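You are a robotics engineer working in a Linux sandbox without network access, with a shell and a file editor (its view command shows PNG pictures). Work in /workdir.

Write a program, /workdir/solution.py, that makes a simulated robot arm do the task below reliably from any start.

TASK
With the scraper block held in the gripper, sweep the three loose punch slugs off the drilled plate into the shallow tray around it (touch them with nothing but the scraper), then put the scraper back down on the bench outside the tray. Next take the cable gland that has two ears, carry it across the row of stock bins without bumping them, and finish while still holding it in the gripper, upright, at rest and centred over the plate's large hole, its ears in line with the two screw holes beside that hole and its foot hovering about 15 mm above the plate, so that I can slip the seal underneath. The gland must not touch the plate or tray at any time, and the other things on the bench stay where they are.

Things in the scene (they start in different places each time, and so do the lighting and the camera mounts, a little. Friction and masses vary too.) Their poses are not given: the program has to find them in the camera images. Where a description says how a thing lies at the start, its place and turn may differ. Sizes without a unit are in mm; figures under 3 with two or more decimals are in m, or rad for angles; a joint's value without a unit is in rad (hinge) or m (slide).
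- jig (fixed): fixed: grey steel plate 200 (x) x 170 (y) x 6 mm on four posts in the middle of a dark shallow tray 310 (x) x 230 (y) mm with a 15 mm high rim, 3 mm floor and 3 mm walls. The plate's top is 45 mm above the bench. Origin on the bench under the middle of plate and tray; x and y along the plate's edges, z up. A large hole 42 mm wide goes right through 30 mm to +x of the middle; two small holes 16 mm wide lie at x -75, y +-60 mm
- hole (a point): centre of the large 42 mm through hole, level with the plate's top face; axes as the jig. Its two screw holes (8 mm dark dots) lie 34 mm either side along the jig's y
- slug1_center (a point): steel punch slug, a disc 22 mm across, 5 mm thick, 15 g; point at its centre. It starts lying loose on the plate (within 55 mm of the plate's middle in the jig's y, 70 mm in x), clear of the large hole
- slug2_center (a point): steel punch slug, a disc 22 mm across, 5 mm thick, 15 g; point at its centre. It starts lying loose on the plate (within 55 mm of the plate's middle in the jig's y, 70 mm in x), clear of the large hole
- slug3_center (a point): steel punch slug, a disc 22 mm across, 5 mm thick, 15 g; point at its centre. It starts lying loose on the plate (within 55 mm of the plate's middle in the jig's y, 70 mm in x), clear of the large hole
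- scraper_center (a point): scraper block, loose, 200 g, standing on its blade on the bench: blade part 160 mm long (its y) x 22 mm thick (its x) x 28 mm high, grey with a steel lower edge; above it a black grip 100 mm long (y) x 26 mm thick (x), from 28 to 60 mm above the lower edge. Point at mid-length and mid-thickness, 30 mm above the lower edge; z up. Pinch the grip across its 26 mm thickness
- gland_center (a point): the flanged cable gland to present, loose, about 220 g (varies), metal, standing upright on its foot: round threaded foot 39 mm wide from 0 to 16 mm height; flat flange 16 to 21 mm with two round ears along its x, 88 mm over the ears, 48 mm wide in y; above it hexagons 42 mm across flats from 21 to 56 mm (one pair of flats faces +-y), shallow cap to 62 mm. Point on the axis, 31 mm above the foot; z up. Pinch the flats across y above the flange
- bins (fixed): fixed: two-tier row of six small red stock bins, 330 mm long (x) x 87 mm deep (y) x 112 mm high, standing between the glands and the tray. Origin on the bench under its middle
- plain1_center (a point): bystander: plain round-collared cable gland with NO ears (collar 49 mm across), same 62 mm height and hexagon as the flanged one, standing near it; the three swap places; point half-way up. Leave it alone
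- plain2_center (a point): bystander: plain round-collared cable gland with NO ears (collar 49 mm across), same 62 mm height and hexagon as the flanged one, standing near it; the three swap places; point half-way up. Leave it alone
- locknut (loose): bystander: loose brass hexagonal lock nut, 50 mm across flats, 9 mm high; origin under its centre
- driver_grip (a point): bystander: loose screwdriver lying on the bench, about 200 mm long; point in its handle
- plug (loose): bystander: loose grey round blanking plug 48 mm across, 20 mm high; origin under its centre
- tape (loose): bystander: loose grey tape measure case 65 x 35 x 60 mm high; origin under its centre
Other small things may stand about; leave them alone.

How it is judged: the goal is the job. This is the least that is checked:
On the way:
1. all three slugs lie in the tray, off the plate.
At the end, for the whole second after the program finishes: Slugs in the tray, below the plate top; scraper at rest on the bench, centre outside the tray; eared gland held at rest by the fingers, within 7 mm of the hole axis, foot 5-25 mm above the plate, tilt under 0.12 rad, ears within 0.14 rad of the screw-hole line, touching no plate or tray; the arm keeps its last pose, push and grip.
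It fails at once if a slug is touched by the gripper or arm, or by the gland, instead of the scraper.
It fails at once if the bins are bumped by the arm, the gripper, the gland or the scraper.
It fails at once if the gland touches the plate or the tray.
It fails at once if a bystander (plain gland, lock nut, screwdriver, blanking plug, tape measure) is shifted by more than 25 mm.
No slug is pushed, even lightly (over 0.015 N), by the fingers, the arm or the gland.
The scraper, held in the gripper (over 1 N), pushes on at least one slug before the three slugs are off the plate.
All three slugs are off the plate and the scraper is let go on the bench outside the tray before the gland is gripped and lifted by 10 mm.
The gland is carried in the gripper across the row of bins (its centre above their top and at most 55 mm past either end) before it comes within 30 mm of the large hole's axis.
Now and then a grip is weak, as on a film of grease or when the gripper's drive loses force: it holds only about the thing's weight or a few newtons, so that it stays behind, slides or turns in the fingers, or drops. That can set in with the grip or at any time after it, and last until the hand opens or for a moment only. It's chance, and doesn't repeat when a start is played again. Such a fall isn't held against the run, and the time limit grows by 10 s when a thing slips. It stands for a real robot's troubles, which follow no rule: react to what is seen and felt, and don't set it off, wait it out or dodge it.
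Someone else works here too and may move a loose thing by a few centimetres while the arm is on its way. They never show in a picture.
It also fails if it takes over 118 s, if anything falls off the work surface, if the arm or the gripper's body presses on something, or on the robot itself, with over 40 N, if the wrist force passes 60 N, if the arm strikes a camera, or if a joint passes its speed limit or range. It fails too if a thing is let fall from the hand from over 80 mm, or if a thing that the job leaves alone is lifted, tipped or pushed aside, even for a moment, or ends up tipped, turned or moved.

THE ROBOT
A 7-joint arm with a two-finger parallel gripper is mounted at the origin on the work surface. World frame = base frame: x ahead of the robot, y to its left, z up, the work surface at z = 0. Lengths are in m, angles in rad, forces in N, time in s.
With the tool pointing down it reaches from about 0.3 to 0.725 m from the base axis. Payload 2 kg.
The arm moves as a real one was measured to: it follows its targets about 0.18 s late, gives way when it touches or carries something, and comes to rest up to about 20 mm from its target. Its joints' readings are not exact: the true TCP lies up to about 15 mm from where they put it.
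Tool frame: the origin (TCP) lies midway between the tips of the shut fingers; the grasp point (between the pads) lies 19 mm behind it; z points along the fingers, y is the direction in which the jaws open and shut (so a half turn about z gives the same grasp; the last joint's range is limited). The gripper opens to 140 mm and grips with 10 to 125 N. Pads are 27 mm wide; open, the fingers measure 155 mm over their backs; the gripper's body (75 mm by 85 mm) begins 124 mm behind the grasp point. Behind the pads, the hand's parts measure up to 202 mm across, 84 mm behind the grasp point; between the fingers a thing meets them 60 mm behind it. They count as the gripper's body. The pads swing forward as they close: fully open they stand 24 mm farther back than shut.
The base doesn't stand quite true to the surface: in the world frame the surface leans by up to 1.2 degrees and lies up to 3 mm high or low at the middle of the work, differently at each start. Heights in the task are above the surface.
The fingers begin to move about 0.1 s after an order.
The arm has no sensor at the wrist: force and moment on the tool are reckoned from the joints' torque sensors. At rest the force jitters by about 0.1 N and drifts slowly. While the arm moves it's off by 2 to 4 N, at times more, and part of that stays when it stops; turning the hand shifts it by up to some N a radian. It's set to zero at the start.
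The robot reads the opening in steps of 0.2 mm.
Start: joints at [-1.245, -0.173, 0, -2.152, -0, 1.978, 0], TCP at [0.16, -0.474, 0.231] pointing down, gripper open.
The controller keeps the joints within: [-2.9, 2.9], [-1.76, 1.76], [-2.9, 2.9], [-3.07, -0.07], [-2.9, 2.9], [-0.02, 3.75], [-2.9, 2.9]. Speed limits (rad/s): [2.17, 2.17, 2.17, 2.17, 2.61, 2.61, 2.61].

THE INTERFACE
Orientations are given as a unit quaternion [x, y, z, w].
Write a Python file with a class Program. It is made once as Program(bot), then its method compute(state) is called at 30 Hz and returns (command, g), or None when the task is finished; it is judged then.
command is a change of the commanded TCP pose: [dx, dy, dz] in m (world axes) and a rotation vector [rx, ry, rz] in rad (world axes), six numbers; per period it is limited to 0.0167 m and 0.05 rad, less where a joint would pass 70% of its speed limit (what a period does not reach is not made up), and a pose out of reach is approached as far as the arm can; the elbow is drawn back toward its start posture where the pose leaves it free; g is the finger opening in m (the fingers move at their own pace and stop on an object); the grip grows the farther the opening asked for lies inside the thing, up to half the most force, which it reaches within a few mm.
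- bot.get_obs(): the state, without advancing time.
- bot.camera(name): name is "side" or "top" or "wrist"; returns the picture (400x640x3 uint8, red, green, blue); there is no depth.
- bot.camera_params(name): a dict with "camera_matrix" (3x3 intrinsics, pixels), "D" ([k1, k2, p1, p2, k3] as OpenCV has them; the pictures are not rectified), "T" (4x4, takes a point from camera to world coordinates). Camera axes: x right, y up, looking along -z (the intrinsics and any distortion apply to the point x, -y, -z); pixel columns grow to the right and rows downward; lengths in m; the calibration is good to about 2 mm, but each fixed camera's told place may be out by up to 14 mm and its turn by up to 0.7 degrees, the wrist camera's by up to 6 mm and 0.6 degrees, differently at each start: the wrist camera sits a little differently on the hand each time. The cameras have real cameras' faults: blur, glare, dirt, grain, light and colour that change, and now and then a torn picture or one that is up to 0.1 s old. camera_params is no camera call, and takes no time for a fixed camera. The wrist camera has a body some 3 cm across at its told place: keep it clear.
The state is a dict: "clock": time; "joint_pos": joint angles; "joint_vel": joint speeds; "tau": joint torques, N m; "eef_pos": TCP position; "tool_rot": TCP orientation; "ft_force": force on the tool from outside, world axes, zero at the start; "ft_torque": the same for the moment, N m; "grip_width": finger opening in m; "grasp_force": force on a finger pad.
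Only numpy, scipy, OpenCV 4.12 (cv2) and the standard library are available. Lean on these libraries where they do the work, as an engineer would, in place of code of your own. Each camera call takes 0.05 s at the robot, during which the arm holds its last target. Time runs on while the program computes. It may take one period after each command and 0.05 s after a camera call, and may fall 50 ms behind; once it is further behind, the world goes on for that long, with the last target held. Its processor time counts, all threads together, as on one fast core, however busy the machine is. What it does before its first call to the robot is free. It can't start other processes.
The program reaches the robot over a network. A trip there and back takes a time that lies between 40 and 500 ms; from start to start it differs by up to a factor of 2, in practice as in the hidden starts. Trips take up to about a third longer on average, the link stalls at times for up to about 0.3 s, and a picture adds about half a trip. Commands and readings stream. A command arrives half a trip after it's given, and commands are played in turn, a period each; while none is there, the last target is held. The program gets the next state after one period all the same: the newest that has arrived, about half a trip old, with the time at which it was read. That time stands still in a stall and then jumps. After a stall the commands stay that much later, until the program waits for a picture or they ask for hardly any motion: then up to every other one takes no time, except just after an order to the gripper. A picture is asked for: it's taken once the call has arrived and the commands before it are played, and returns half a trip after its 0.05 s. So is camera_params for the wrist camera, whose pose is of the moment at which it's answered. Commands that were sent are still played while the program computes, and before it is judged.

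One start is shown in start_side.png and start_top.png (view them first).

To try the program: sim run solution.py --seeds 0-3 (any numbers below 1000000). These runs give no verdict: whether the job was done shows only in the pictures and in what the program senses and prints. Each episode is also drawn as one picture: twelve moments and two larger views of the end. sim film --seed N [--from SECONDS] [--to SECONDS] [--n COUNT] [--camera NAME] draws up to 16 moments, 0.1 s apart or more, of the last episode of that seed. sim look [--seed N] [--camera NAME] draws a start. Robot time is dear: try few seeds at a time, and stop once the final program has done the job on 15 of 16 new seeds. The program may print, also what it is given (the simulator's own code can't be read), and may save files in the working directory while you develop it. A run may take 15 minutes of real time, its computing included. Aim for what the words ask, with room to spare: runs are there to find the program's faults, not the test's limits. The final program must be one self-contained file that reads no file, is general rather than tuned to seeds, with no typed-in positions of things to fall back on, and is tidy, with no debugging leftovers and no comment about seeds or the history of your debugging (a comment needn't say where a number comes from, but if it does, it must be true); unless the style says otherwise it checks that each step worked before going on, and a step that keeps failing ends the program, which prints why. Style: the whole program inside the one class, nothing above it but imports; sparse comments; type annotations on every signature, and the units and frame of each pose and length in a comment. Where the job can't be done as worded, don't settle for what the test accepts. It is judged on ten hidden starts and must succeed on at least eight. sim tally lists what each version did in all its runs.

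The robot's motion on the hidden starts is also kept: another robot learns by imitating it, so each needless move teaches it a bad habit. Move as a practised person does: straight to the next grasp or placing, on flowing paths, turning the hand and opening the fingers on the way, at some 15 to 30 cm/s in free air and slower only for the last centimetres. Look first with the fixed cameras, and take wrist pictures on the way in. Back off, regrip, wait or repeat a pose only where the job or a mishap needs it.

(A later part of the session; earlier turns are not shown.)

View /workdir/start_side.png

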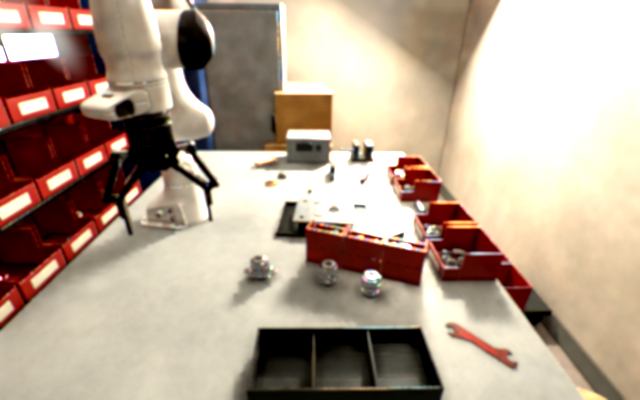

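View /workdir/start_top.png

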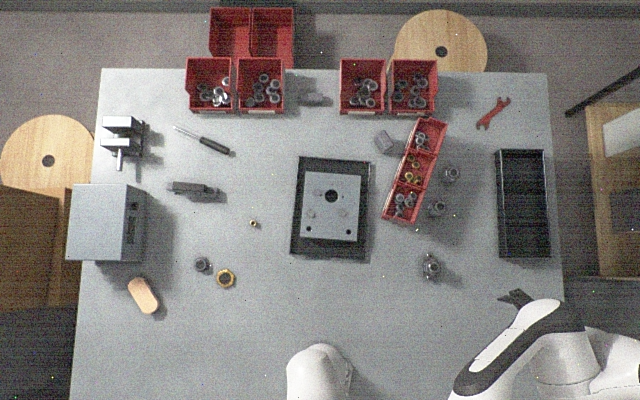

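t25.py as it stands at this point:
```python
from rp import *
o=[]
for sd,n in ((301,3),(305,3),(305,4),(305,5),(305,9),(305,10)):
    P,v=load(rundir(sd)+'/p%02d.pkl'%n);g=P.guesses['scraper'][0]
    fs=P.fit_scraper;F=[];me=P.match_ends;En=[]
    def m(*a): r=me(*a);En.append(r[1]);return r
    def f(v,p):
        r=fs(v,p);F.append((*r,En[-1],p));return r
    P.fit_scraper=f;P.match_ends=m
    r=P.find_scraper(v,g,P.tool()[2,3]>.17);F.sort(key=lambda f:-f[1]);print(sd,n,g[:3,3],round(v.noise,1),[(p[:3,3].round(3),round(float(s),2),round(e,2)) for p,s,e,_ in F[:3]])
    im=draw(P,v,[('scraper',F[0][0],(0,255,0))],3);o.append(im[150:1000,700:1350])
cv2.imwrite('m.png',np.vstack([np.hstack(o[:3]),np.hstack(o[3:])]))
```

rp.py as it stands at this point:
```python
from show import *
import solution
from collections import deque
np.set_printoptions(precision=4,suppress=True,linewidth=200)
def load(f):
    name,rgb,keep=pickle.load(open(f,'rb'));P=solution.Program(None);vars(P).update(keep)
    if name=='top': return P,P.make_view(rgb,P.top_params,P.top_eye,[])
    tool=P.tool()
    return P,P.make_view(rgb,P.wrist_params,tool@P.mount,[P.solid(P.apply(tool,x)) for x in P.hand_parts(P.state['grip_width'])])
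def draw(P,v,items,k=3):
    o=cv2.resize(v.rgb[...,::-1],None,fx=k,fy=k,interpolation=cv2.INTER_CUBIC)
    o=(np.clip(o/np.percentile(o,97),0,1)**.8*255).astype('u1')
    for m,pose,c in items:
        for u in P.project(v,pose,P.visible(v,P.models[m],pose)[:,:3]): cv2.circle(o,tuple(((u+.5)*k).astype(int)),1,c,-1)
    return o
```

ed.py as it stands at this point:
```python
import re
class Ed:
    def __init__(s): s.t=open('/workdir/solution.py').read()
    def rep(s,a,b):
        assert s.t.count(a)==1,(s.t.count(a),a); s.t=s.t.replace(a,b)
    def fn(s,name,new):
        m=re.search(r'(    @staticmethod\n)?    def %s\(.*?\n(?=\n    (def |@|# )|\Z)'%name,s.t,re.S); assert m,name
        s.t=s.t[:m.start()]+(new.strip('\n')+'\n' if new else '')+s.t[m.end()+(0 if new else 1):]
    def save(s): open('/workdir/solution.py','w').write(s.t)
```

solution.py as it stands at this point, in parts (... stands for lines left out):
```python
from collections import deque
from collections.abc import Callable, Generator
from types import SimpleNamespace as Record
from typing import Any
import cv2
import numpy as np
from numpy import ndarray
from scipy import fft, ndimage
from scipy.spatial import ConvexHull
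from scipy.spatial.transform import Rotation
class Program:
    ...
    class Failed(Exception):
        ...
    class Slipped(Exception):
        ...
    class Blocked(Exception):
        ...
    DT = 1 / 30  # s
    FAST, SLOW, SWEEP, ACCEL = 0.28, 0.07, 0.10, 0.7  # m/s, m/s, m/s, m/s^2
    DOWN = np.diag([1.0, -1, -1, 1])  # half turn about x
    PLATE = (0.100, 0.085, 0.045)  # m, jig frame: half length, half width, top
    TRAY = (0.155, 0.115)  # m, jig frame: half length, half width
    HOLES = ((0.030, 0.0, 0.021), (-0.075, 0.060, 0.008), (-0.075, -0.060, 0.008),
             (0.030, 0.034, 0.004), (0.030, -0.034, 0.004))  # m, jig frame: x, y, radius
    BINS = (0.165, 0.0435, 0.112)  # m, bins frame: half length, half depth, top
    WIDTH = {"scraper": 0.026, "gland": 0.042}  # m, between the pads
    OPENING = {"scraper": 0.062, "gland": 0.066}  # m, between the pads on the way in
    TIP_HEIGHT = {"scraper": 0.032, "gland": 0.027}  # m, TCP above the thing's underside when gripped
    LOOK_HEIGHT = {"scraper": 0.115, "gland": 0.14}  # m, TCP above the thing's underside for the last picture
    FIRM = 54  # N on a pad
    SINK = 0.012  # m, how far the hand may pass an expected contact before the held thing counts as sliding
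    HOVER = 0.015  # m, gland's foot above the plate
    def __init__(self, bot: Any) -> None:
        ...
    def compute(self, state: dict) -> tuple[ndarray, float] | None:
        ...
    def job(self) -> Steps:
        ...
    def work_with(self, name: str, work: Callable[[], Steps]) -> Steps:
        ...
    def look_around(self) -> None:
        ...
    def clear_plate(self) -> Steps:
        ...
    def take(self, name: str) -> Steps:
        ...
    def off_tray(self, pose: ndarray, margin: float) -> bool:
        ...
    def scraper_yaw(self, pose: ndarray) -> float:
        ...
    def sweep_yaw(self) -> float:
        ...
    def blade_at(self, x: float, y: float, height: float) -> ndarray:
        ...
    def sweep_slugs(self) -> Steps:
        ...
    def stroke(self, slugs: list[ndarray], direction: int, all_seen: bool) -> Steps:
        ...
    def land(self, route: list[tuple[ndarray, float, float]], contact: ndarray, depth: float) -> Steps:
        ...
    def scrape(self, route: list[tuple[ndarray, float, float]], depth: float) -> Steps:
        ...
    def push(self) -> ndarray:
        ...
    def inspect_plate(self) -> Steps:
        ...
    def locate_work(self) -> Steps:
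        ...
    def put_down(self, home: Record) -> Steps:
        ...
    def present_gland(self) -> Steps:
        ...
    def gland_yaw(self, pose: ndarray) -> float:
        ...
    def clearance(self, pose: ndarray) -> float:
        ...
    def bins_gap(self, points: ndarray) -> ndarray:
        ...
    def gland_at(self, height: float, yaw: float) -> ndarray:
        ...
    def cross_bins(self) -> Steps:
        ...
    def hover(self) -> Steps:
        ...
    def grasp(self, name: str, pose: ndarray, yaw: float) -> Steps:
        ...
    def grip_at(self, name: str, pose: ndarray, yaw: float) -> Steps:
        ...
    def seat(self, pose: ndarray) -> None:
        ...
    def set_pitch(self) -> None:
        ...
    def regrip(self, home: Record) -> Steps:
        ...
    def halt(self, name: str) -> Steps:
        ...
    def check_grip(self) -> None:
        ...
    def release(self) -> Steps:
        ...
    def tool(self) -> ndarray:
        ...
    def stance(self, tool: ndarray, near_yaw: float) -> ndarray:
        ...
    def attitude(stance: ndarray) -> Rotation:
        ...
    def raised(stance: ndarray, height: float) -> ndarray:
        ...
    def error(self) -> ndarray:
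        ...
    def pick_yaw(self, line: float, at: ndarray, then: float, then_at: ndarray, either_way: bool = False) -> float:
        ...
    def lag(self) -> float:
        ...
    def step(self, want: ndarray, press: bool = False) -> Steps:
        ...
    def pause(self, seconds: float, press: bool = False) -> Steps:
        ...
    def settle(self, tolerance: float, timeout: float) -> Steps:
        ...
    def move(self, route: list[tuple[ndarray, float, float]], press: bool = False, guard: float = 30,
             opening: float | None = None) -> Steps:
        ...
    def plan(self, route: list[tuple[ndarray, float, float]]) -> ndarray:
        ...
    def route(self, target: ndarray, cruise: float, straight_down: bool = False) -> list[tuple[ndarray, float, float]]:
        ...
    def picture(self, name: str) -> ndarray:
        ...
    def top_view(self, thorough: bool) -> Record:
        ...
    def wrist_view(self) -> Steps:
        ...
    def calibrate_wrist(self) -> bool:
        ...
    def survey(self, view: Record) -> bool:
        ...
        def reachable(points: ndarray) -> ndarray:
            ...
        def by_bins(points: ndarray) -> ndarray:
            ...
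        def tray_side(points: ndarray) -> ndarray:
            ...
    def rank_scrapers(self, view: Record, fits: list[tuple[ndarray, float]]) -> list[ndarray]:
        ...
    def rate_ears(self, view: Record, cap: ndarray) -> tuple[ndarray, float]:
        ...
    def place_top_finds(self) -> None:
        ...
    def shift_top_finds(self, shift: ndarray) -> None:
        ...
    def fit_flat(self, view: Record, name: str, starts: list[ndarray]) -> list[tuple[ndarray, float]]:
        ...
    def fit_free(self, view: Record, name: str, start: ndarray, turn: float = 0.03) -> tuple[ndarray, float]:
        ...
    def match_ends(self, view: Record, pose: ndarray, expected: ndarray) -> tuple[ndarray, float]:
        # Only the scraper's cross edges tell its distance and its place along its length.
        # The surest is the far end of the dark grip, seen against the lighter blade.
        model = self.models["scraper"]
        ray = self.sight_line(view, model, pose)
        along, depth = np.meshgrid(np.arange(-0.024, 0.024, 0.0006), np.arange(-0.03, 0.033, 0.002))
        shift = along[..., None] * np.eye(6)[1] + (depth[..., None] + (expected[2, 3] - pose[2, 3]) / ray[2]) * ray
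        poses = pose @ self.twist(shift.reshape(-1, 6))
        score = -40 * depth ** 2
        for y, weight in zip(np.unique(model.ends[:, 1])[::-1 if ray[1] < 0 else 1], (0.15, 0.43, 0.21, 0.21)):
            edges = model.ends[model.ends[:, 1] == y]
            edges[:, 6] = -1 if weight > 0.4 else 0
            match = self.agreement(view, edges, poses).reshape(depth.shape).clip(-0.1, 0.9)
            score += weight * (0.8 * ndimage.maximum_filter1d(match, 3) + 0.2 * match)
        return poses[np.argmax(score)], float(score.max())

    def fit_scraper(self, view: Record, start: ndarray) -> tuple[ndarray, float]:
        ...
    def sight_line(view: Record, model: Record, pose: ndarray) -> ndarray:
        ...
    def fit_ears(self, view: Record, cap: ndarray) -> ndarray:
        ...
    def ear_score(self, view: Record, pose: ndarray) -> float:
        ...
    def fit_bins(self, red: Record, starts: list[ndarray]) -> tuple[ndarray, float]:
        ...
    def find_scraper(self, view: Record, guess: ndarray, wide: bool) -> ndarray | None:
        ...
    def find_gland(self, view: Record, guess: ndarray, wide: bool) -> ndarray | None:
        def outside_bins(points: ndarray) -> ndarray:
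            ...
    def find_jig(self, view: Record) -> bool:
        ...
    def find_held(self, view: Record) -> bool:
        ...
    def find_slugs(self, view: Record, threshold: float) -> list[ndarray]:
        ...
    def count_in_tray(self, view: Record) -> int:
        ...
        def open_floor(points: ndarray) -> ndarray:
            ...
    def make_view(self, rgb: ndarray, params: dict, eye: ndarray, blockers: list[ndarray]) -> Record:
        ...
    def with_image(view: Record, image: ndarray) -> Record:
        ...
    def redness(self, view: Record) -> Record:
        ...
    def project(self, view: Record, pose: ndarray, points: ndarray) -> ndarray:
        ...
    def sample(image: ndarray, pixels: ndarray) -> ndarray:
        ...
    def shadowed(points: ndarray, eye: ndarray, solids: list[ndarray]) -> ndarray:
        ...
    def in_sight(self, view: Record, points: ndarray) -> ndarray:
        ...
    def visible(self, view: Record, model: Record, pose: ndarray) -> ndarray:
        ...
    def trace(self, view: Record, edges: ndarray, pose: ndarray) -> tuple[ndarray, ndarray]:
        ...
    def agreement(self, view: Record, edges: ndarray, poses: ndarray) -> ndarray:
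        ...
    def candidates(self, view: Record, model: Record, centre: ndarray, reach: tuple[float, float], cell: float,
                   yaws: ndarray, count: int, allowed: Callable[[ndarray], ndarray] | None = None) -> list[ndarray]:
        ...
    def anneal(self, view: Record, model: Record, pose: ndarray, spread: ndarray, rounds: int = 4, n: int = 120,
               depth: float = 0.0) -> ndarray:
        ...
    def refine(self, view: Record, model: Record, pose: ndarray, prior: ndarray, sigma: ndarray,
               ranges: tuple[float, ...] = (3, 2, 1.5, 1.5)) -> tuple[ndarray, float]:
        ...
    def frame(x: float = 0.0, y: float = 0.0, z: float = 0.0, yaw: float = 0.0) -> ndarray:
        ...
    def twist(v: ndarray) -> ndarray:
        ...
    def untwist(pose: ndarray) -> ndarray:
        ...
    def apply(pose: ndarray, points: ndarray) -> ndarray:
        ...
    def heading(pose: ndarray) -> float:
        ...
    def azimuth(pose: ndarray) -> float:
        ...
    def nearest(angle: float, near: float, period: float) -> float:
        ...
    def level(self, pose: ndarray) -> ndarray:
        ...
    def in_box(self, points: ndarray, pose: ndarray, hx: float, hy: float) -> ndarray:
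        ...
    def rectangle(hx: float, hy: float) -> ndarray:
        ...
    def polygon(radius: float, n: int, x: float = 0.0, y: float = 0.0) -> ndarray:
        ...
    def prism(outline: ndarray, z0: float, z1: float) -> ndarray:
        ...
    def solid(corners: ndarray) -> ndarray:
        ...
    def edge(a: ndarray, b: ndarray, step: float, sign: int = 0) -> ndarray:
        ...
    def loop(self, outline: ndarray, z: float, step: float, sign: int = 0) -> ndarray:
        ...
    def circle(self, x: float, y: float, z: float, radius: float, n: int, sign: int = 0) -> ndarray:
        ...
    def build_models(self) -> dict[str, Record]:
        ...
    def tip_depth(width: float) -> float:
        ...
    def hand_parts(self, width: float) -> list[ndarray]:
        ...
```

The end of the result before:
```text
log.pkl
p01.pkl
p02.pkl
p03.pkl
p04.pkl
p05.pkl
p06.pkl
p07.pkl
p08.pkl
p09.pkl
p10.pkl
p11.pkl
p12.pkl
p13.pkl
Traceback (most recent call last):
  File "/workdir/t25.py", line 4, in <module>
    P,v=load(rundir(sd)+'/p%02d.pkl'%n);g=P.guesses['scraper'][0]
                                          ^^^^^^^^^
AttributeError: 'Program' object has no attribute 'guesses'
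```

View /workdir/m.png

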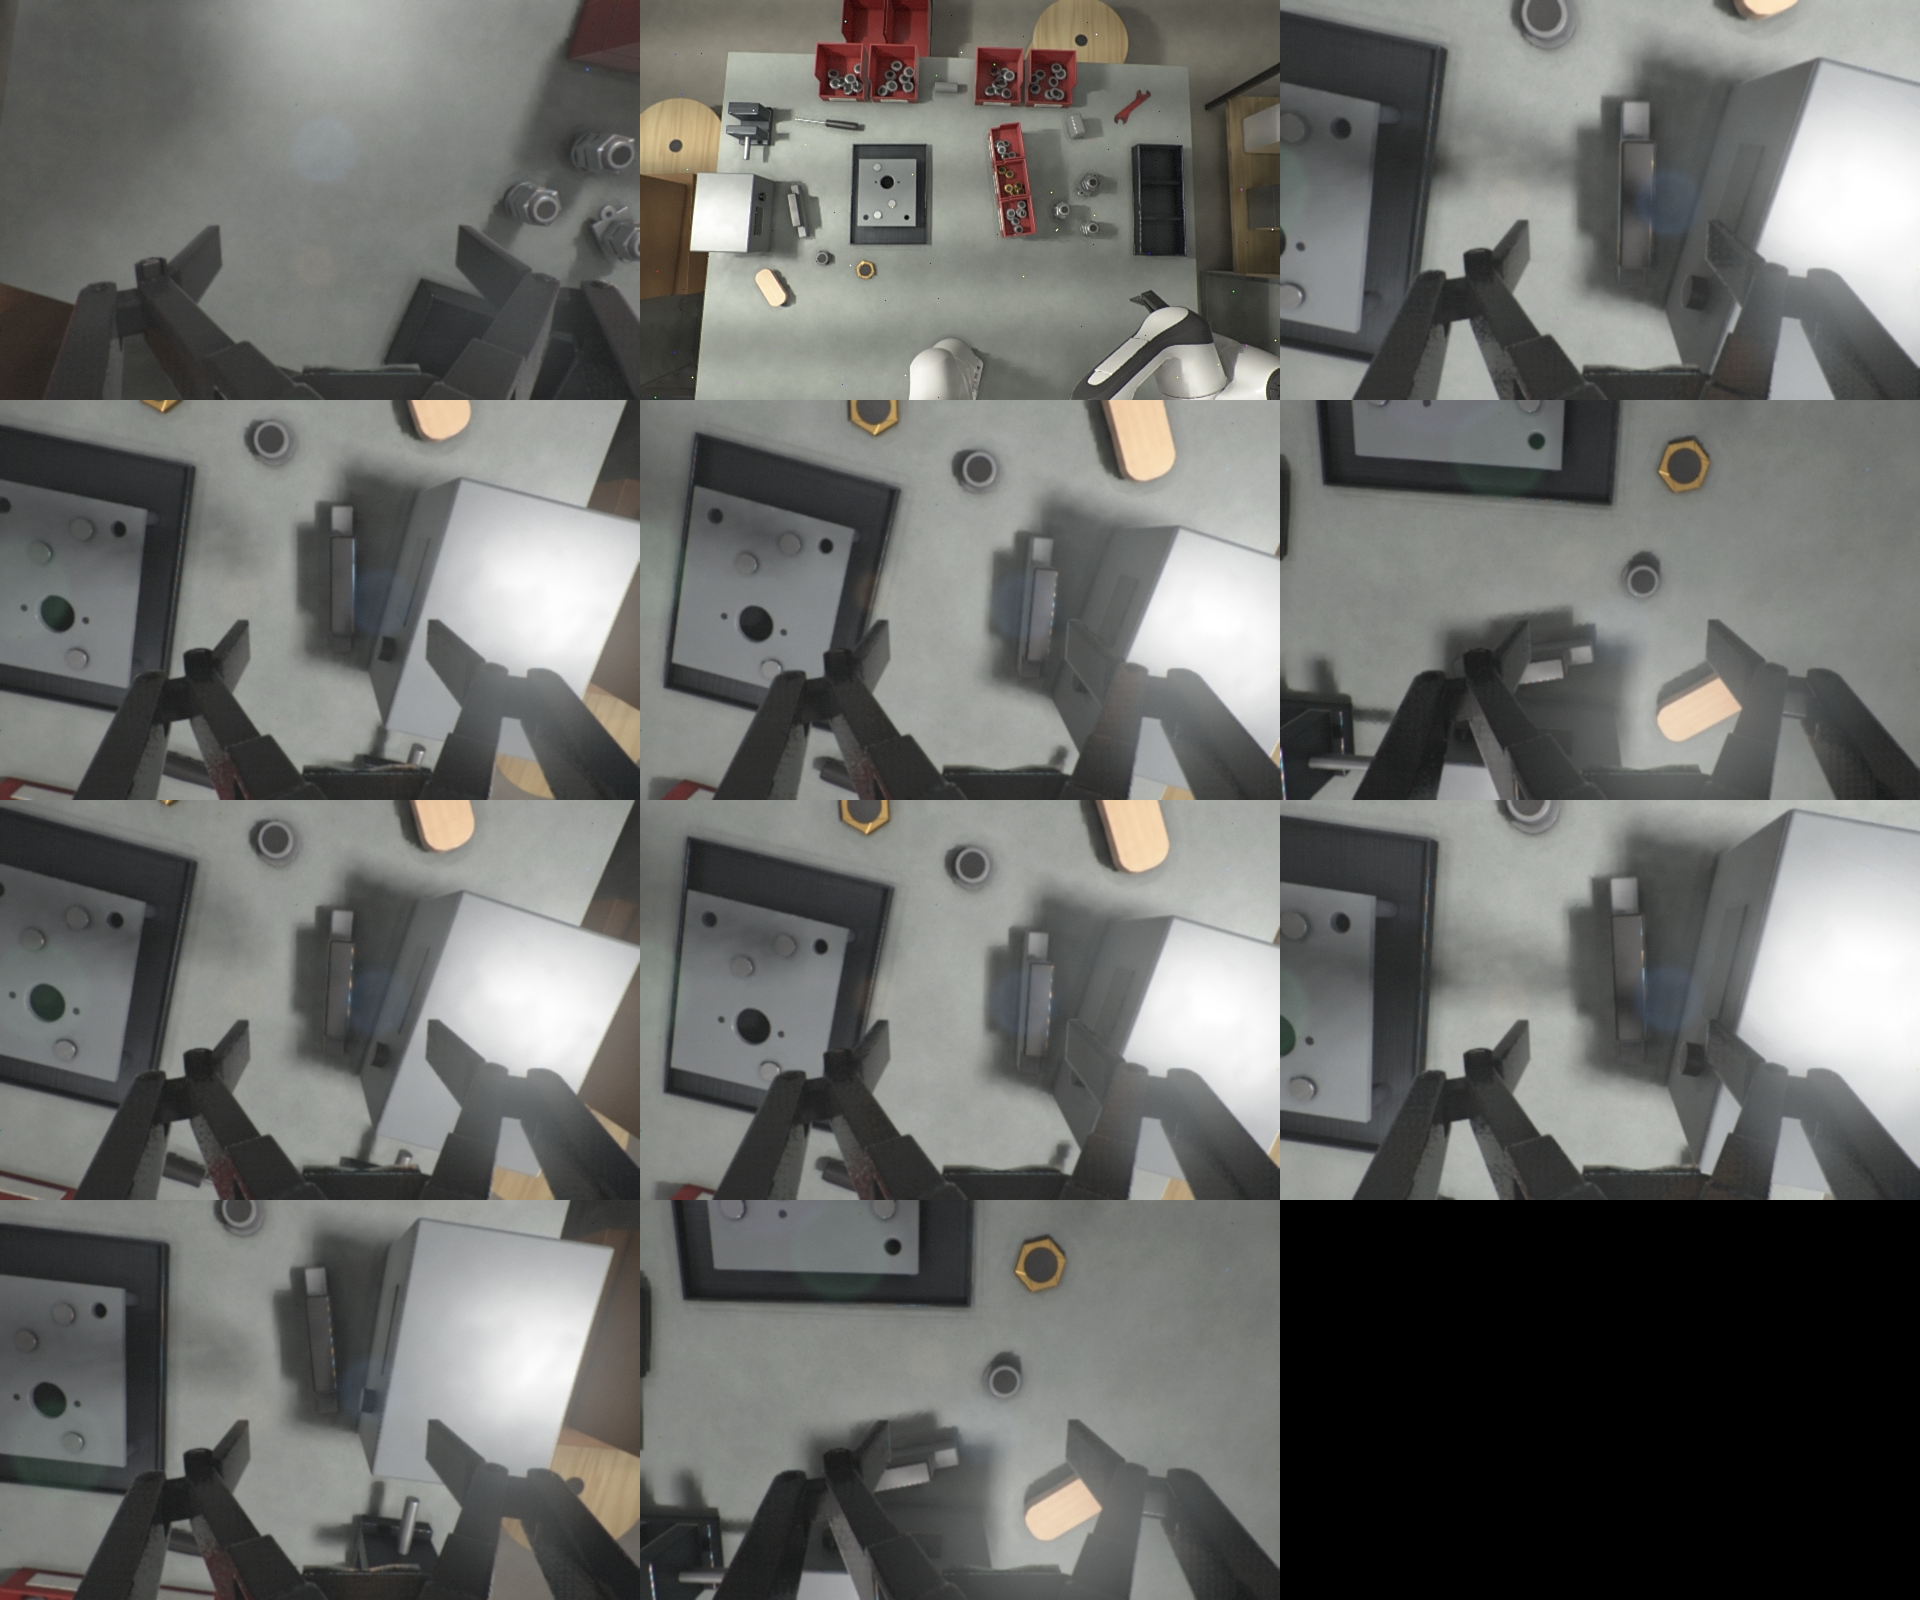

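```bash
cd /workdir && sed -i 's/(301,3)/(301,5)/' t25.py; OMP_NUM_THREADS=1 python3 t25.py
```

View /workdir/m.png

```text
301 5 [ 0.4095  0.4219 -0.    ] 2.2 [(array([ 0.451,  0.458, -0.024]), 0.64, 0.39), (array([ 0.45 ,  0.458, -0.026]), 0.61, 0.37), (array([ 0.358,  0.526, -0.009]), 0.54, 0.4)]
305 3 [ 0.4424  0.4908 -0.    ] 2.4 [(array([0.438, 0.503, 0.008]), 0.46, 0.27), (array([0.465, 0.477, 0.016]), 0.4, 0.28), (array([0.59 , 0.402, 0.011]), 0.18, 0.16)]
305 4 [ 0.4424  0.4908 -0.    ] 2.3 [(array([0.469, 0.511, 0.006]), 0.59, 0.43), (array([0.437, 0.501, 0.022]), 0.51, 0.33), (array([0.464, 0.479, 0.034]), 0.36, 0.24)]
305 5 [ 0.436  0.427 -0.   ] 2.2 [(array([ 0.42 ,  0.243, -0.   ]), 0.48, 0.34), (array([0.437, 0.501, 0.024]), 0.46, 0.3), (array([0.462, 0.468, 0.023]), 0.41, 0.29)]
305 9 [0.4702 0.5099 0.0092] 2.4 [(array([0.435, 0.503, 0.02 ]), 0.52, 0.34), (array([ 0.559,  0.588, -0.009]), 0.5, 0.36), (array([0.552, 0.603, 0.019]), 0.27, 0.1)]
305 10 [0.4702 0.5099 0.0092] 2.3 [(array([0.446, 0.562, 0.023]), 0.4, 0.19), (array([0.451, 0.565, 0.007]), 0.39, 0.19), (array([0.436, 0.501, 0.025]), 0.38, 0.26)]
```

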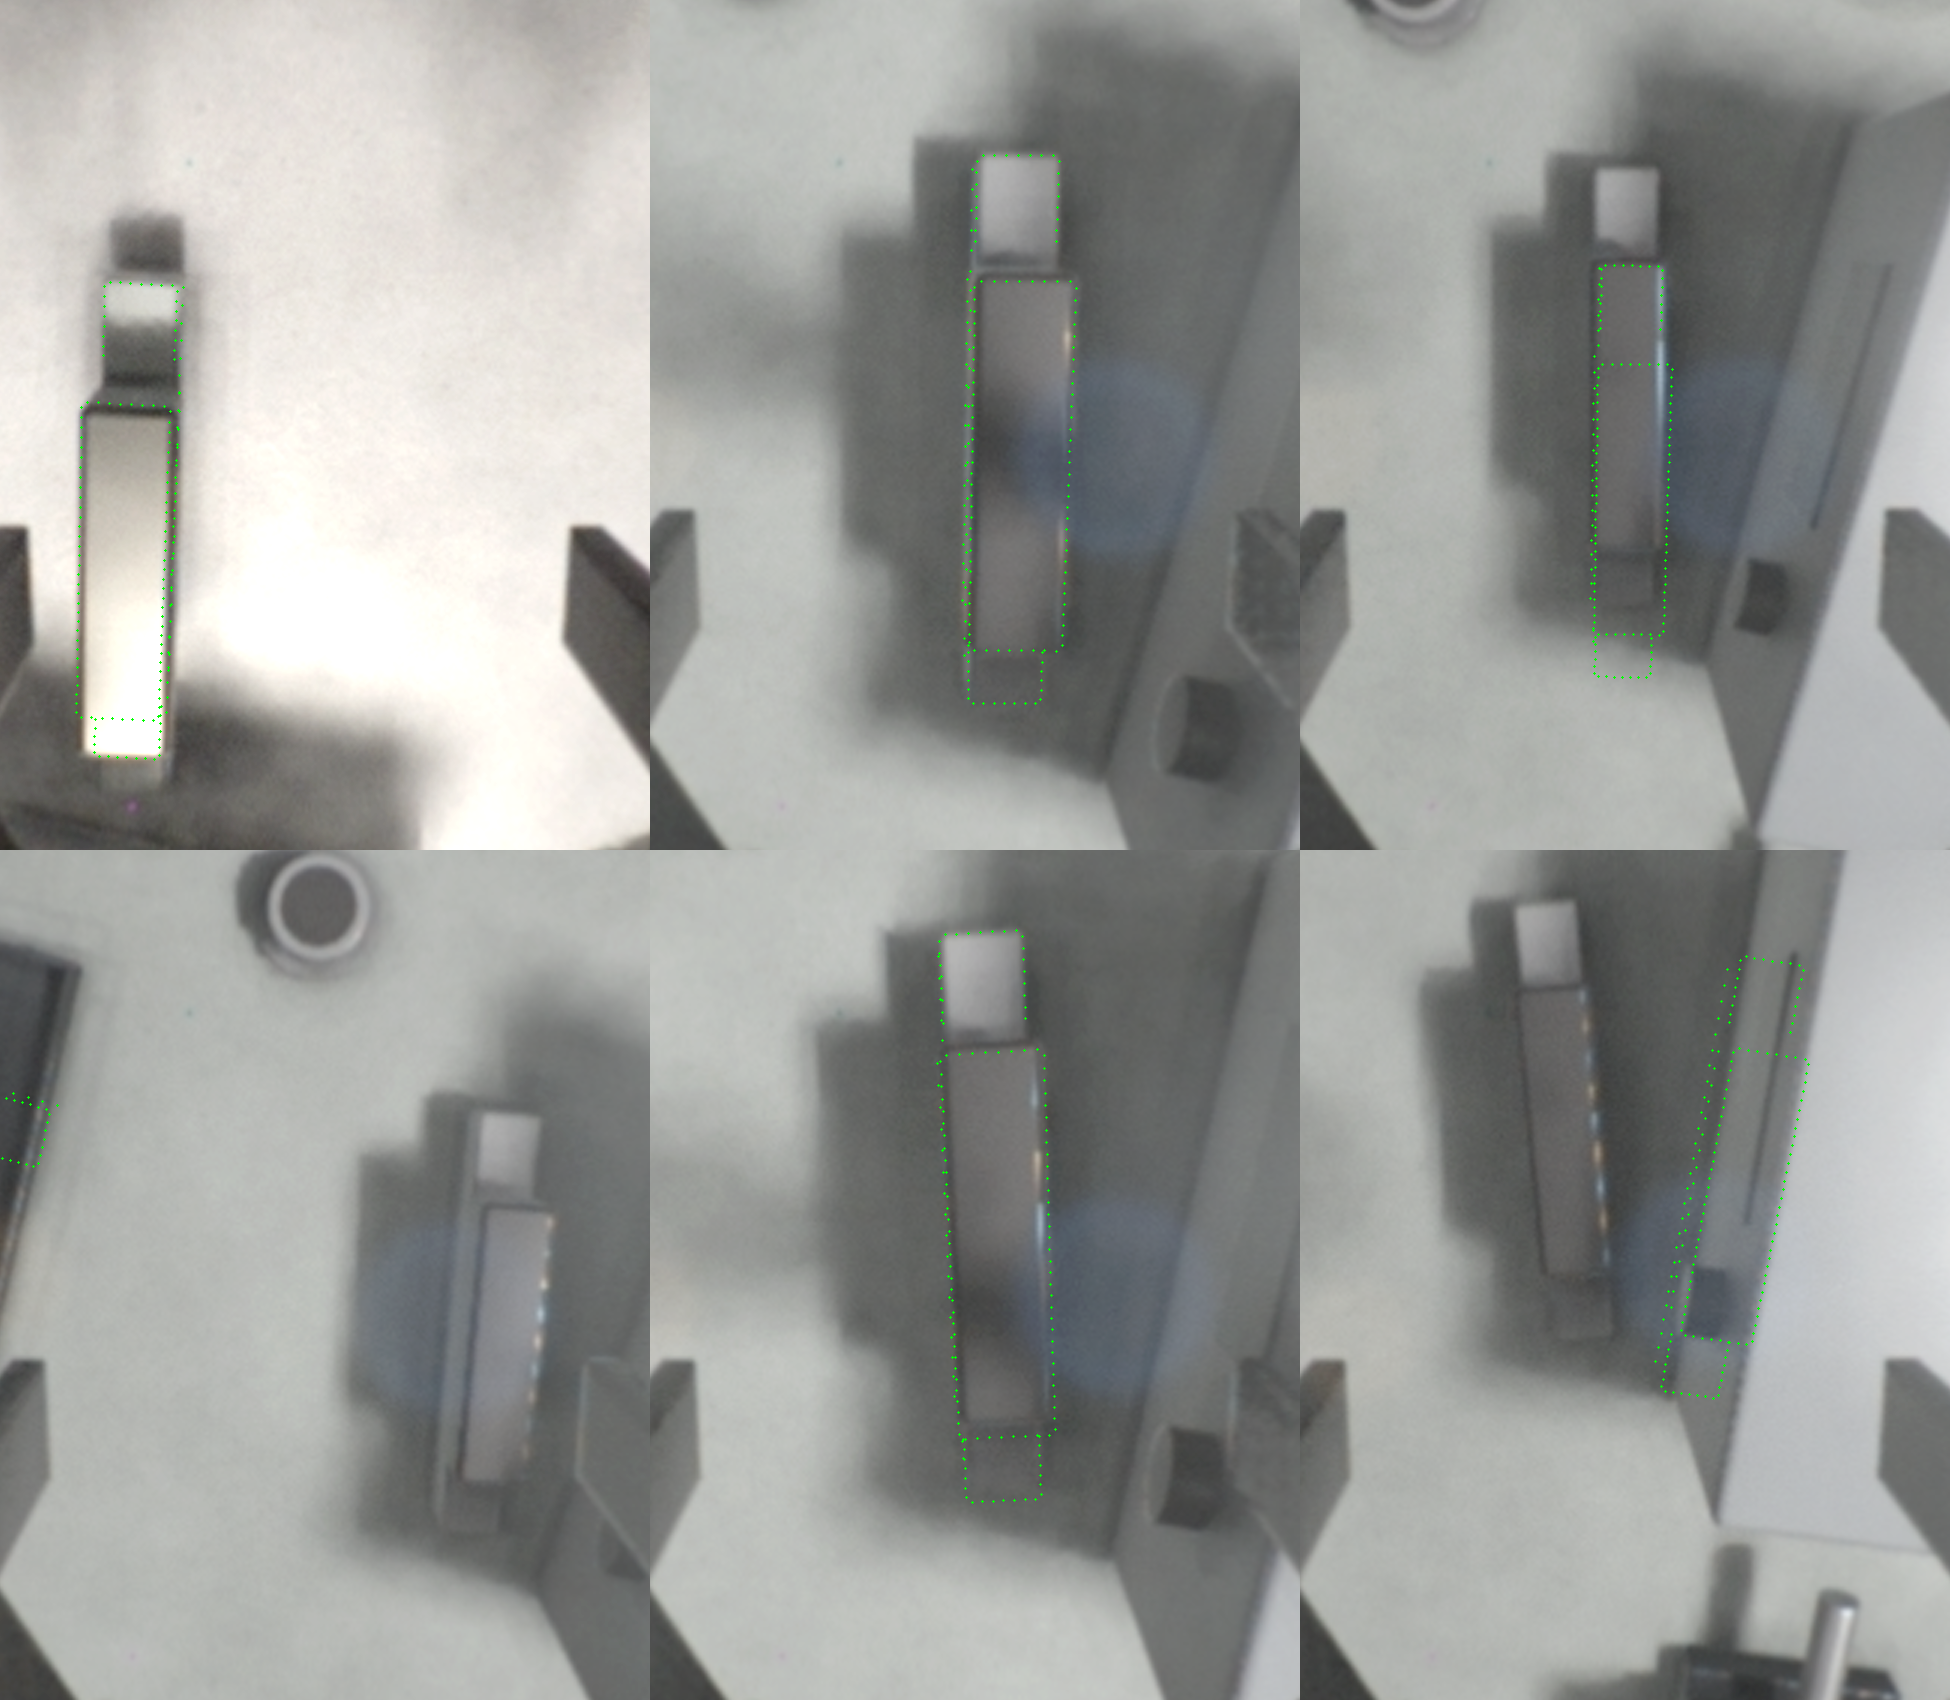

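```bash
cd /workdir && cat > t26.py <<'E'
from rp import *
D=[]
for d in sorted(glob.glob('d/run_*')):
    F=[(f,pickle.load(open(f,'rb'))) for f in sorted(glob.glob(d+'/p*'))]
    free=[f for f,(n,r,k) in F if n=='wrist' and ('guesses' in k or 'scrapers' in k) and not k['held'] and not k.get('swept')]
    held=[(f,k) for f,(n,r,k) in F if k['held']=='scraper']
    if not free or 'guesses' not in F[-1][1][2] : continue
    if held:
        free=[f for f in free if f<held[0][0]]
        if len(held)<2: continue
        k=held[1][1];T=held[0][1]['gripped_with']@k['in_hand']
        P=solution.Program(None);T=P.level(T)
    elif d==rundir(305):
        P,v=load(free[0]);T=P.frame(.438,.503,.008,P.heading(P.guesses['scraper'][0])-.03)
    else: continue
    for f in free:
        P,v=load(f);D.append((f,T))
print(len(D));pickle.dump(D,open('d/scr.pkl','wb'))
E
cat > t27.py <<'E'
from rp import *
from multiprocessing import Pool
def one(a):
    f,T=a;P,v=load(f);g=P.guesses['scraper'][0].copy();g[2,3]=0;P.guesses['scraper'][0]=g;wide=P.tool()[2,3]>.17
    fs=P.fit_scraper;F=[]
    def ff(v,p): r=fs(v,p);F.append(r);return r
    P.fit_scraper=ff;r=P.find_scraper(v,g,wide)
    err=lambda p:(np.linalg.inv(T)@p)[:3,3]*1e3
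    good=[s for p,s in F if np.abs(err(p)[:2]).max()<14];bad=[s for p,s in F if np.abs(err(p)[:2]).max()>=14]
    return '%s %s guess %3d z%3d good %.2f bad %.2f -> %s'%(f[-16:-4],'W' if wide else ' ',np.linalg.norm(err(g)[:2]),T[2,3]*1e3,max(good+[0]),max(bad+[0]),None if r is None else err(r).round())
with Pool(6) as p: print(*p.map(one,pickle.load(open('d/scr.pkl','rb'))),sep='\n')
E
export OMP_NUM_THREADS=1; python3 t26.py; python3 t27.py
```

```text
35
57_24402/p03   guess  62 z  0 good 0.78 bad 0.26 -> [-2. -0.  1.]
58_24403/p05   guess  10 z -2 good 0.89 bad 0.30 -> [ 1. -4.  1.]
58_24405/p05   guess  82 z -2 good 0.00 bad 0.23 -> None
58_24405/p06 W guess  82 z -2 good 1.07 bad 0.58 -> [-5. -1.  7.]
58_24405/p07   guess   5 z -2 good 0.93 bad 0.28 -> [-3.  0.  8.]
81_28155/p03   guess   8 z -3 good 0.83 bad 0.18 -> [-4. -5.  7.]
81_28158/p03   guess  28 z 10 good 0.96 bad 0.34 -> [-1. -4.  0.]
82_28156/p05   guess  17 z  5 good 1.01 bad 0.37 -> [ 1. -2. -1.]
82_28157/p05   guess 444 z -2 good 0.00 bad 0.47 -> None
82_28157/p06 W guess 444 z -2 good 0.00 bad 0.57 -> None
82_28157/p07 W guess  16 z -2 good 0.88 bad 0.42 -> [ 2. -2.  3.]
82_28157/p08   guess   2 z -2 good 1.00 bad 0.41 -> [-0. -1.  2.]
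67_30327/p05   guess  67 z  4 good 0.72 bad 0.47 -> [ 5. -3.  2.]
67_30327/p06   guess   4 z  4 good 0.86 bad 0.32 -> [ 2. -3. -2.]
71_30506/p03   guess  24 z  9 good 1.01 bad 0.31 -> [-5.  3.  4.]
78_30942/p03   guess  40 z 18 good 0.76 bad 0.30 -> [ 2. -4. -6.]
84_31141/p03   guess  44 z  7 good 0.87 bad 0.25 -> [-0. -1.  1.]
62_32696/p05   guess  59 z -2 good 0.84 bad 0.30 -> [ 3. -2.  3.]
0379_956/p03   guess  15 z  0 good 0.83 bad 0.43 -> [ 4. -1.  1.]
393_8711/p05   guess  14 z  5 good 0.71 bad 0.29 -> [-2. -4.  7.]
393_8715/p03   guess  25 z  6 good 0.88 bad 0.47 -> [-12.  -1.  -4.]
393_8715/p04   guess 134 z  6 good 0.00 bad 0.72 -> [-16. -91.  -8.]
393_8715/p05   guess  94 z  6 good 0.77 bad 0.42 -> [-2. -1. -4.]
393_8715/p06   guess  95 z  6 good 0.79 bad 0.66 -> [-2.  0. -3.]
393_8715/p07   guess  99 z  6 good 0.88 bad 0.46 -> [-1.  0. -3.]
393_8715/p08   guess  98 z  6 good 0.88 bad 0.72 -> [-0.  0. -4.]
393_8715/p09   guess  92 z  6 good 0.75 bad 0.45 -> [-0.  1. -4.]
393_8715/p10 W guess  92 z  6 good 0.95 bad 0.55 -> [ 3. -0. -8.]
393_8715/p11   guess   3 z  6 good 0.78 bad 0.45 -> [-1. -0. -3.]
394_8716/p03   guess  31 z  1 good 0.96 bad 0.36 -> [ 2. -2. -1.]
08_12975/p03   guess  27 z  8 good 0.95 bad 0.17 -> [-2. -2. -3.]
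08_12976/p03   guess  20 z  4 good 0.87 bad 0.19 -> [ 0. -1.  1.]
08_12977/p03   guess   9 z  3 good 1.06 bad 0.33 -> [-4. -3.  1.]
08_12979/p05   guess  12 z  2 good 0.91 bad 0.35 -> [-4.  1. -2.]
09_27648/p05   guess  53 z  5 good 0.64 bad 0.54 -> [ -1.   4. -29.]
```

```bash
cd /workdir && sed -i "s/elif d==rundir(305)/elif rundir(305).endswith(d)/" t26.py && export OMP_NUM_THREADS=1 && python3 t26.py && python3 - <<'E'
from ed import Ed
e=Ed()
e.rep('score = -40 * depth ** 2','score = -200 * depth ** 2')
e.save()
E
cat > t28.py <<'E'
from rp import *
from multiprocessing import Pool
def one(a):
    f,T=a;P,v=load(f);g=P.guesses['scraper'][0].copy();g[2,3]=0;P.guesses['scraper'][0]=g;wide=P.tool()[2,3]>.17
    fs=P.fit_scraper;F=[]
    def ff(v,p): r=fs(v,p);F.append(r);return r
    P.fit_scraper=ff;r=P.find_scraper(v,g,wide);m=P.models['scraper'];E=m.edges;out=[]
    sh=P.twist(np.array([(x,y,0,0,0,0) for x in (-.001,0,.001) for y in (-.001,0,.001)]))
    for p,s in F:
        e=(np.linalg.inv(T)@p)[:3,3]*1e3;far=-np.sign(P.sight_line(v,m,p)[1]);V=np.unique(P.visible(v,m,p),axis=0);y=V[:,1]*far;cross=np.abs(V[:,3])>.5;top=V[:,2]>.05;mid=np.abs(V[:,2]-.028)<.001
        A=lambda k:P.agreement(v,V[k],p@sh).max()
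        ft=[A(cross&mid&(y>0)),A(cross&top&(y>0)),A(cross&top&(y<0)),A(cross&mid&(y<0)),A(~cross&top&(V[:,0]>0)),A(~cross&top&(V[:,0]<0)),A(~cross&mid&(y>.055)&(V[:,0]>0)),A(~cross&mid&(y>.055)&(V[:,0]<0)),P.agreement(v,m.beyond,p[None])[0],P.agreement(v,V,p[None])[0]]
        out.append((f[-16:-4],np.abs(e[:2]).max()<14,s,np.array(ft),e,np.linalg.norm(p[:2,3]-g[:2,3])))
    return out
with Pool(6) as p: R=p.map(one,pickle.load(open('d/scr.pkl','rb')))
np.set_printoptions(precision=2)
print('good')
for o in R:
    G=[x for x in o if x[1]]
    if G:x=max(G,key=lambda x:x[2]);print(x[0],'%.2f'%x[2],x[3],x[4].round())
print('bad')
for x in sorted([x for o in R for x in o if not x[1]],key=lambda x:-x[2])[:24]:print(x[0],'%.2f'%x[2],x[3],x[4].round(),'%.3f'%x[5])
pickle.dump(R,open('d/feat.pkl','wb'))
E
python3 t28.py
```

```text
44
good
57_24402/p03 0.78 [ 0.61  0.67  0.76  0.76  0.83  0.75  0.    0.48 -0.01  0.68] [-2. -0.  1.]
58_24403/p05 0.89 [ 0.11  0.72  0.7   0.68  0.67  0.94  0.3   0.45 -0.14  0.6 ] [ 1. -4.  2.]
58_24405/p06 1.07 [ 0.72  0.87  0.82  0.72  0.57  0.87  0.33  0.87 -0.01  0.52] [-5. -1.  7.]
58_24405/p07 0.92 [0.78 0.78 0.53 0.48 0.66 0.77 0.61 0.49 0.04 0.61] [-3.  0.  8.]
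81_28155/p03 0.83 [ 0.68  0.76  0.67  0.17  0.92  0.65  0.4   0.37 -0.13  0.64] [-4. -5.  6.]
81_28158/p03 0.93 [ 0.37  0.7   0.77  0.77  0.94  0.92  0.    0.   -0.04  0.78] [-1. -5. -1.]
82_28156/p05 1.01 [ 0.66  0.84  0.52  0.73  0.89  0.72  0.47  0.27 -0.03  0.67] [ 1. -2. -1.]
82_28157/p07 0.88 [0.36 0.78 0.47 0.69 0.92 0.75 0.38 0.07 0.01 0.61] [ 2. -2.  3.]
82_28157/p08 1.00 [ 0.3   0.82  0.75  0.75  0.9   0.78  0.39  0.37 -0.02  0.63] [-0. -1.  2.]
67_30327/p05 0.71 [ 0.22  0.52  0.63  0.57  0.88  0.8   0.    0.   -0.09  0.59] [ 5. -4.  1.]
67_30327/p06 0.86 [ 0.39  0.66  0.41  0.48  0.92  0.83  0.52  0.71 -0.13  0.69] [ 2. -3. -2.]
71_30506/p03 0.98 [ 0.72  0.84  0.6   0.74  0.93  0.76  0.36  0.33 -0.06  0.69] [-5.  3.  4.]
78_30942/p03 0.73 [0.4  0.61 0.58 0.53 0.83 0.83 0.   0.48 0.05 0.51] [ 2. -4. -7.]
84_31141/p03 0.86 [ 0.84  0.42  0.67  0.69  0.92  0.84  0.    0.   -0.    0.76] [-0. -1.  0.]
62_32696/p05 0.84 [ 0.32  0.73  0.69  0.54  0.92  0.69  0.    0.74 -0.12  0.49] [ 3. -2.  3.]
0379_956/p03 0.83 [0.33 0.72 0.6  0.67 0.92 0.72 0.18 0.57 0.01 0.55] [ 4. -1.  1.]
393_8711/p05 0.68 [ 0.38  0.77  0.23  0.39  0.61  0.67  0.29  0.55 -0.05  0.44] [-2. -4.  7.]
393_8715/p03 0.88 [0.79 0.49 0.72 0.77 0.88 0.85 0.71 0.94 0.16 0.71] [-12.  -1.  -4.]
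393_8715/p04 0.51 [0.53 0.55 0.12 0.06 0.76 0.8  0.   0.   0.01 0.65] [ -2. -13.  -7.]
393_8715/p05 0.76 [0.4  0.41 0.85 0.9  0.95 0.88 0.   0.   0.09 0.75] [-2. -1. -4.]
393_8715/p06 0.79 [0.7  0.28 0.78 0.9  0.95 0.92 0.   0.   0.07 0.75] [-2.  0. -3.]
393_8715/p07 0.88 [0.78 0.33 0.74 0.91 0.94 0.88 0.   0.   0.13 0.76] [-1.  0. -3.]
393_8715/p08 0.88 [0.68 0.42 0.76 0.9  0.94 0.87 0.   0.   0.1  0.76] [-0.  0. -4.]
393_8715/p09 0.74 [0.93 0.18 0.86 0.87 0.96 0.9  0.   0.   0.1  0.73] [-0.  1. -4.]
393_8715/p10 0.95 [0.7  0.46 0.86 0.86 0.94 0.86 0.   0.   0.32 0.71] [ 3. -1. -6.]
393_8715/p11 0.78 [0.73 0.57 0.73 0.82 0.93 0.85 0.85 0.78 0.14 0.72] [-1. -0. -3.]
394_8716/p03 0.96 [ 0.24  0.83  0.57  0.7   0.7   0.9   0.14  0.33 -0.07  0.62] [ 2. -2. -1.]
08_12975/p03 0.95 [ 0.67  0.82  0.65  0.65  0.94  0.76  0.36  0.48 -0.01  0.57] [-2. -2. -3.]
08_12976/p03 0.86 [0.48 0.79 0.51 0.61 0.93 0.6  0.23 0.6  0.02 0.61] [ 0. -1.  1.]
08_12977/p03 1.06 [0.81 0.87 0.59 0.72 0.9  0.84 0.49 0.37 0.2  0.63] [-4. -3.  1.]
08_12979/p05 0.91 [ 0.84  0.68  0.66  0.5   0.92  0.61  0.7   0.36 -0.07  0.58] [-4.  1. -2.]
09_27647/p03 0.45 [ 0.01  0.16  0.69  0.81  0.57  0.84  0.16  0.56 -0.1   0.58] [ 1.  0. -6.]
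09_27647/p04 0.46 [ 0.05  0.06  0.62  0.81  0.84  0.78  0.43  0.19 -0.12  0.55] [  0.   2. -12.]
09_27647/p05 0.46 [ 0.05  0.28  0.69  0.85  0.74  0.85  0.27  0.63 -0.12  0.56] [  3.  -0. -11.]
09_27647/p07 0.41 [ 0.02  0.18  0.63  0.81  0.67  0.75  0.58  0.29 -0.1   0.52] [ 0.  2. -7.]
09_27647/p08 0.47 [ 0.15  0.52  0.67  0.82  0.72  0.77  0.4   0.67 -0.1   0.65] [-1.  1. -0.]
09_27647/p09 0.43 [ 0.12 -0.17  0.66  0.81  0.61  0.64  0.42  0.29 -0.11  0.49] [ 2.  5. -9.]
09_27647/p10 0.36 [ 0.11  0.27  0.49  0.71  0.78  0.7   0.28  0.09 -0.13  0.48] [ -2.   5. -10.]
09_27647/p11 0.61 [ 0.    0.    0.82  0.79  0.93  0.92  0.    0.   -0.08  0.74] [  8.  -1. -11.]
09_27648/p05 0.60 [ 0.31  0.74  0.78  0.88  0.85  0.93  0.06  0.66 -0.02  0.71] [-4.  2. -5.]
bad
393_8715/p08 0.72 [0.22 0.9  0.02 0.54 0.57 0.4  0.65 0.73 0.36 0.37] [ -6. -93. -11.] 0.006
393_8715/p04 0.72 [-0.13  0.89  0.02  0.82  0.47  0.65  0.    0.95  0.21  0.39] [-16. -91.  -8.] 0.046
393_8715/p04 0.67 [-0.14  0.86  0.02  0.83  0.46  0.65  0.    0.96  0.22  0.39] [-16. -91.  -8.] 0.045
09_27647/p08 0.66 [ 0.4   0.75 -0.1   0.77  0.27  0.52 -0.54 -0.46  0.01  0.31] [  0. -33.   1.] 0.090
393_8715/p06 0.64 [0.13 0.76 0.03 0.74 0.54 0.38 0.59 0.75 0.11 0.34] [-10. -97.  -1.] 0.007
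09_27647/p04 0.59 [ 0.41  0.51 -0.35  0.78  0.51  0.53 -0.52 -0.39  0.07  0.34] [  1. -32.  -2.] 0.033
58_24405/p06 0.58 [ 0.13  0.94 -0.27 -0.23  0.49  0.94 -0.31  0.01  0.29  0.5 ] [-213.  -81.    4.] 0.166
82_28157/p06 0.56 [ 0.08  0.93 -0.11 -0.09  0.46  0.77 -0.41 -0.38  0.3   0.4 ] [ 164. -428.   -4.] 0.071
58_24405/p06 0.56 [ 0.05  0.94 -0.3  -0.14  0.47  0.95 -0.29 -0.07  0.43  0.46] [-148.   83.    8.] 0.093
393_8715/p10 0.56 [ 0.03  0.93 -0.26 -0.24  0.9   0.54  0.07  0.    0.32  0.56] [-155. -137.   -5.] 0.159
82_28157/p06 0.54 [ 0.09  0.93 -0.13 -0.1   0.49  0.79 -0.42 -0.4   0.3   0.43] [ 158. -428.    7.] 0.065
09_27648/p05 0.53 [ 0.81  0.51  0.57  0.13 -0.03  0.65  0.    0.   -0.    0.24] [-78.  86. -11.] 0.113
09_27647/p05 0.48 [-0.08 -0.08  0.86  0.88  0.92 -0.1   0.91  0.07  0.03  0.28] [-251.   70.   -8.] 0.185
09_27647/p08 0.47 [-0.11 -0.07  0.85  0.87  0.91 -0.13  0.92  0.16  0.02  0.28] [-251.   71.   -7.] 0.185
09_27648/p05 0.47 [ 0.69  0.53  0.11  0.03  0.6  -0.03 -0.18  0.    0.    0.27] [-104.   83.   -2.] 0.120
82_28157/p06 0.47 [ 0.    0.73 -0.06 -0.    0.47  0.71 -0.49 -0.44  0.32  0.41] [ -17. -406.    6.] 0.113
393_8715/p07 0.46 [ 0.   -0.73  0.48  0.63  0.81  0.79  0.92  0.    0.03  0.43] [  77. -120.  -12.] 0.088
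393_8715/p03 0.46 [-0.26  0.41  0.12 -0.03  0.85  0.82  0.94  0.32  0.16  0.39] [  83. -102.  -11.] 0.148
67_30327/p05 0.46 [ 0.    0.21  0.05  0.85  0.58  0.55  0.    0.   -0.02  0.5 ] [  5. -50. -10.] 0.118
82_28157/p05 0.45 [ 0.    0.   -0.01  0.14  0.5   0.75  0.    0.    0.23  0.46] [ -12. -408.   10.] 0.108
393_8715/p10 0.44 [ 0.68  0.46  0.47 -0.04  0.38  0.27  0.    0.    0.41  0.44] [  4. 116. -21.] 0.209
58_24405/p06 0.44 [ 0.23 -0.01  0.25  0.85  0.86  0.61  0.94  0.08 -0.    0.47] [-31.   2.  11.] 0.053
09_27647/p07 0.43 [ 0.69  0.53 -0.   -0.07  0.71  0.17  0.   -0.26  0.11  0.19] [  47. -165.  -10.] 0.173
0379_956/p03 0.43 [ 0.07  0.25 -0.09  0.78  0.69  0.61 -0.01  0.    0.    0.41] [  4. -32.  -8.] 0.018
```

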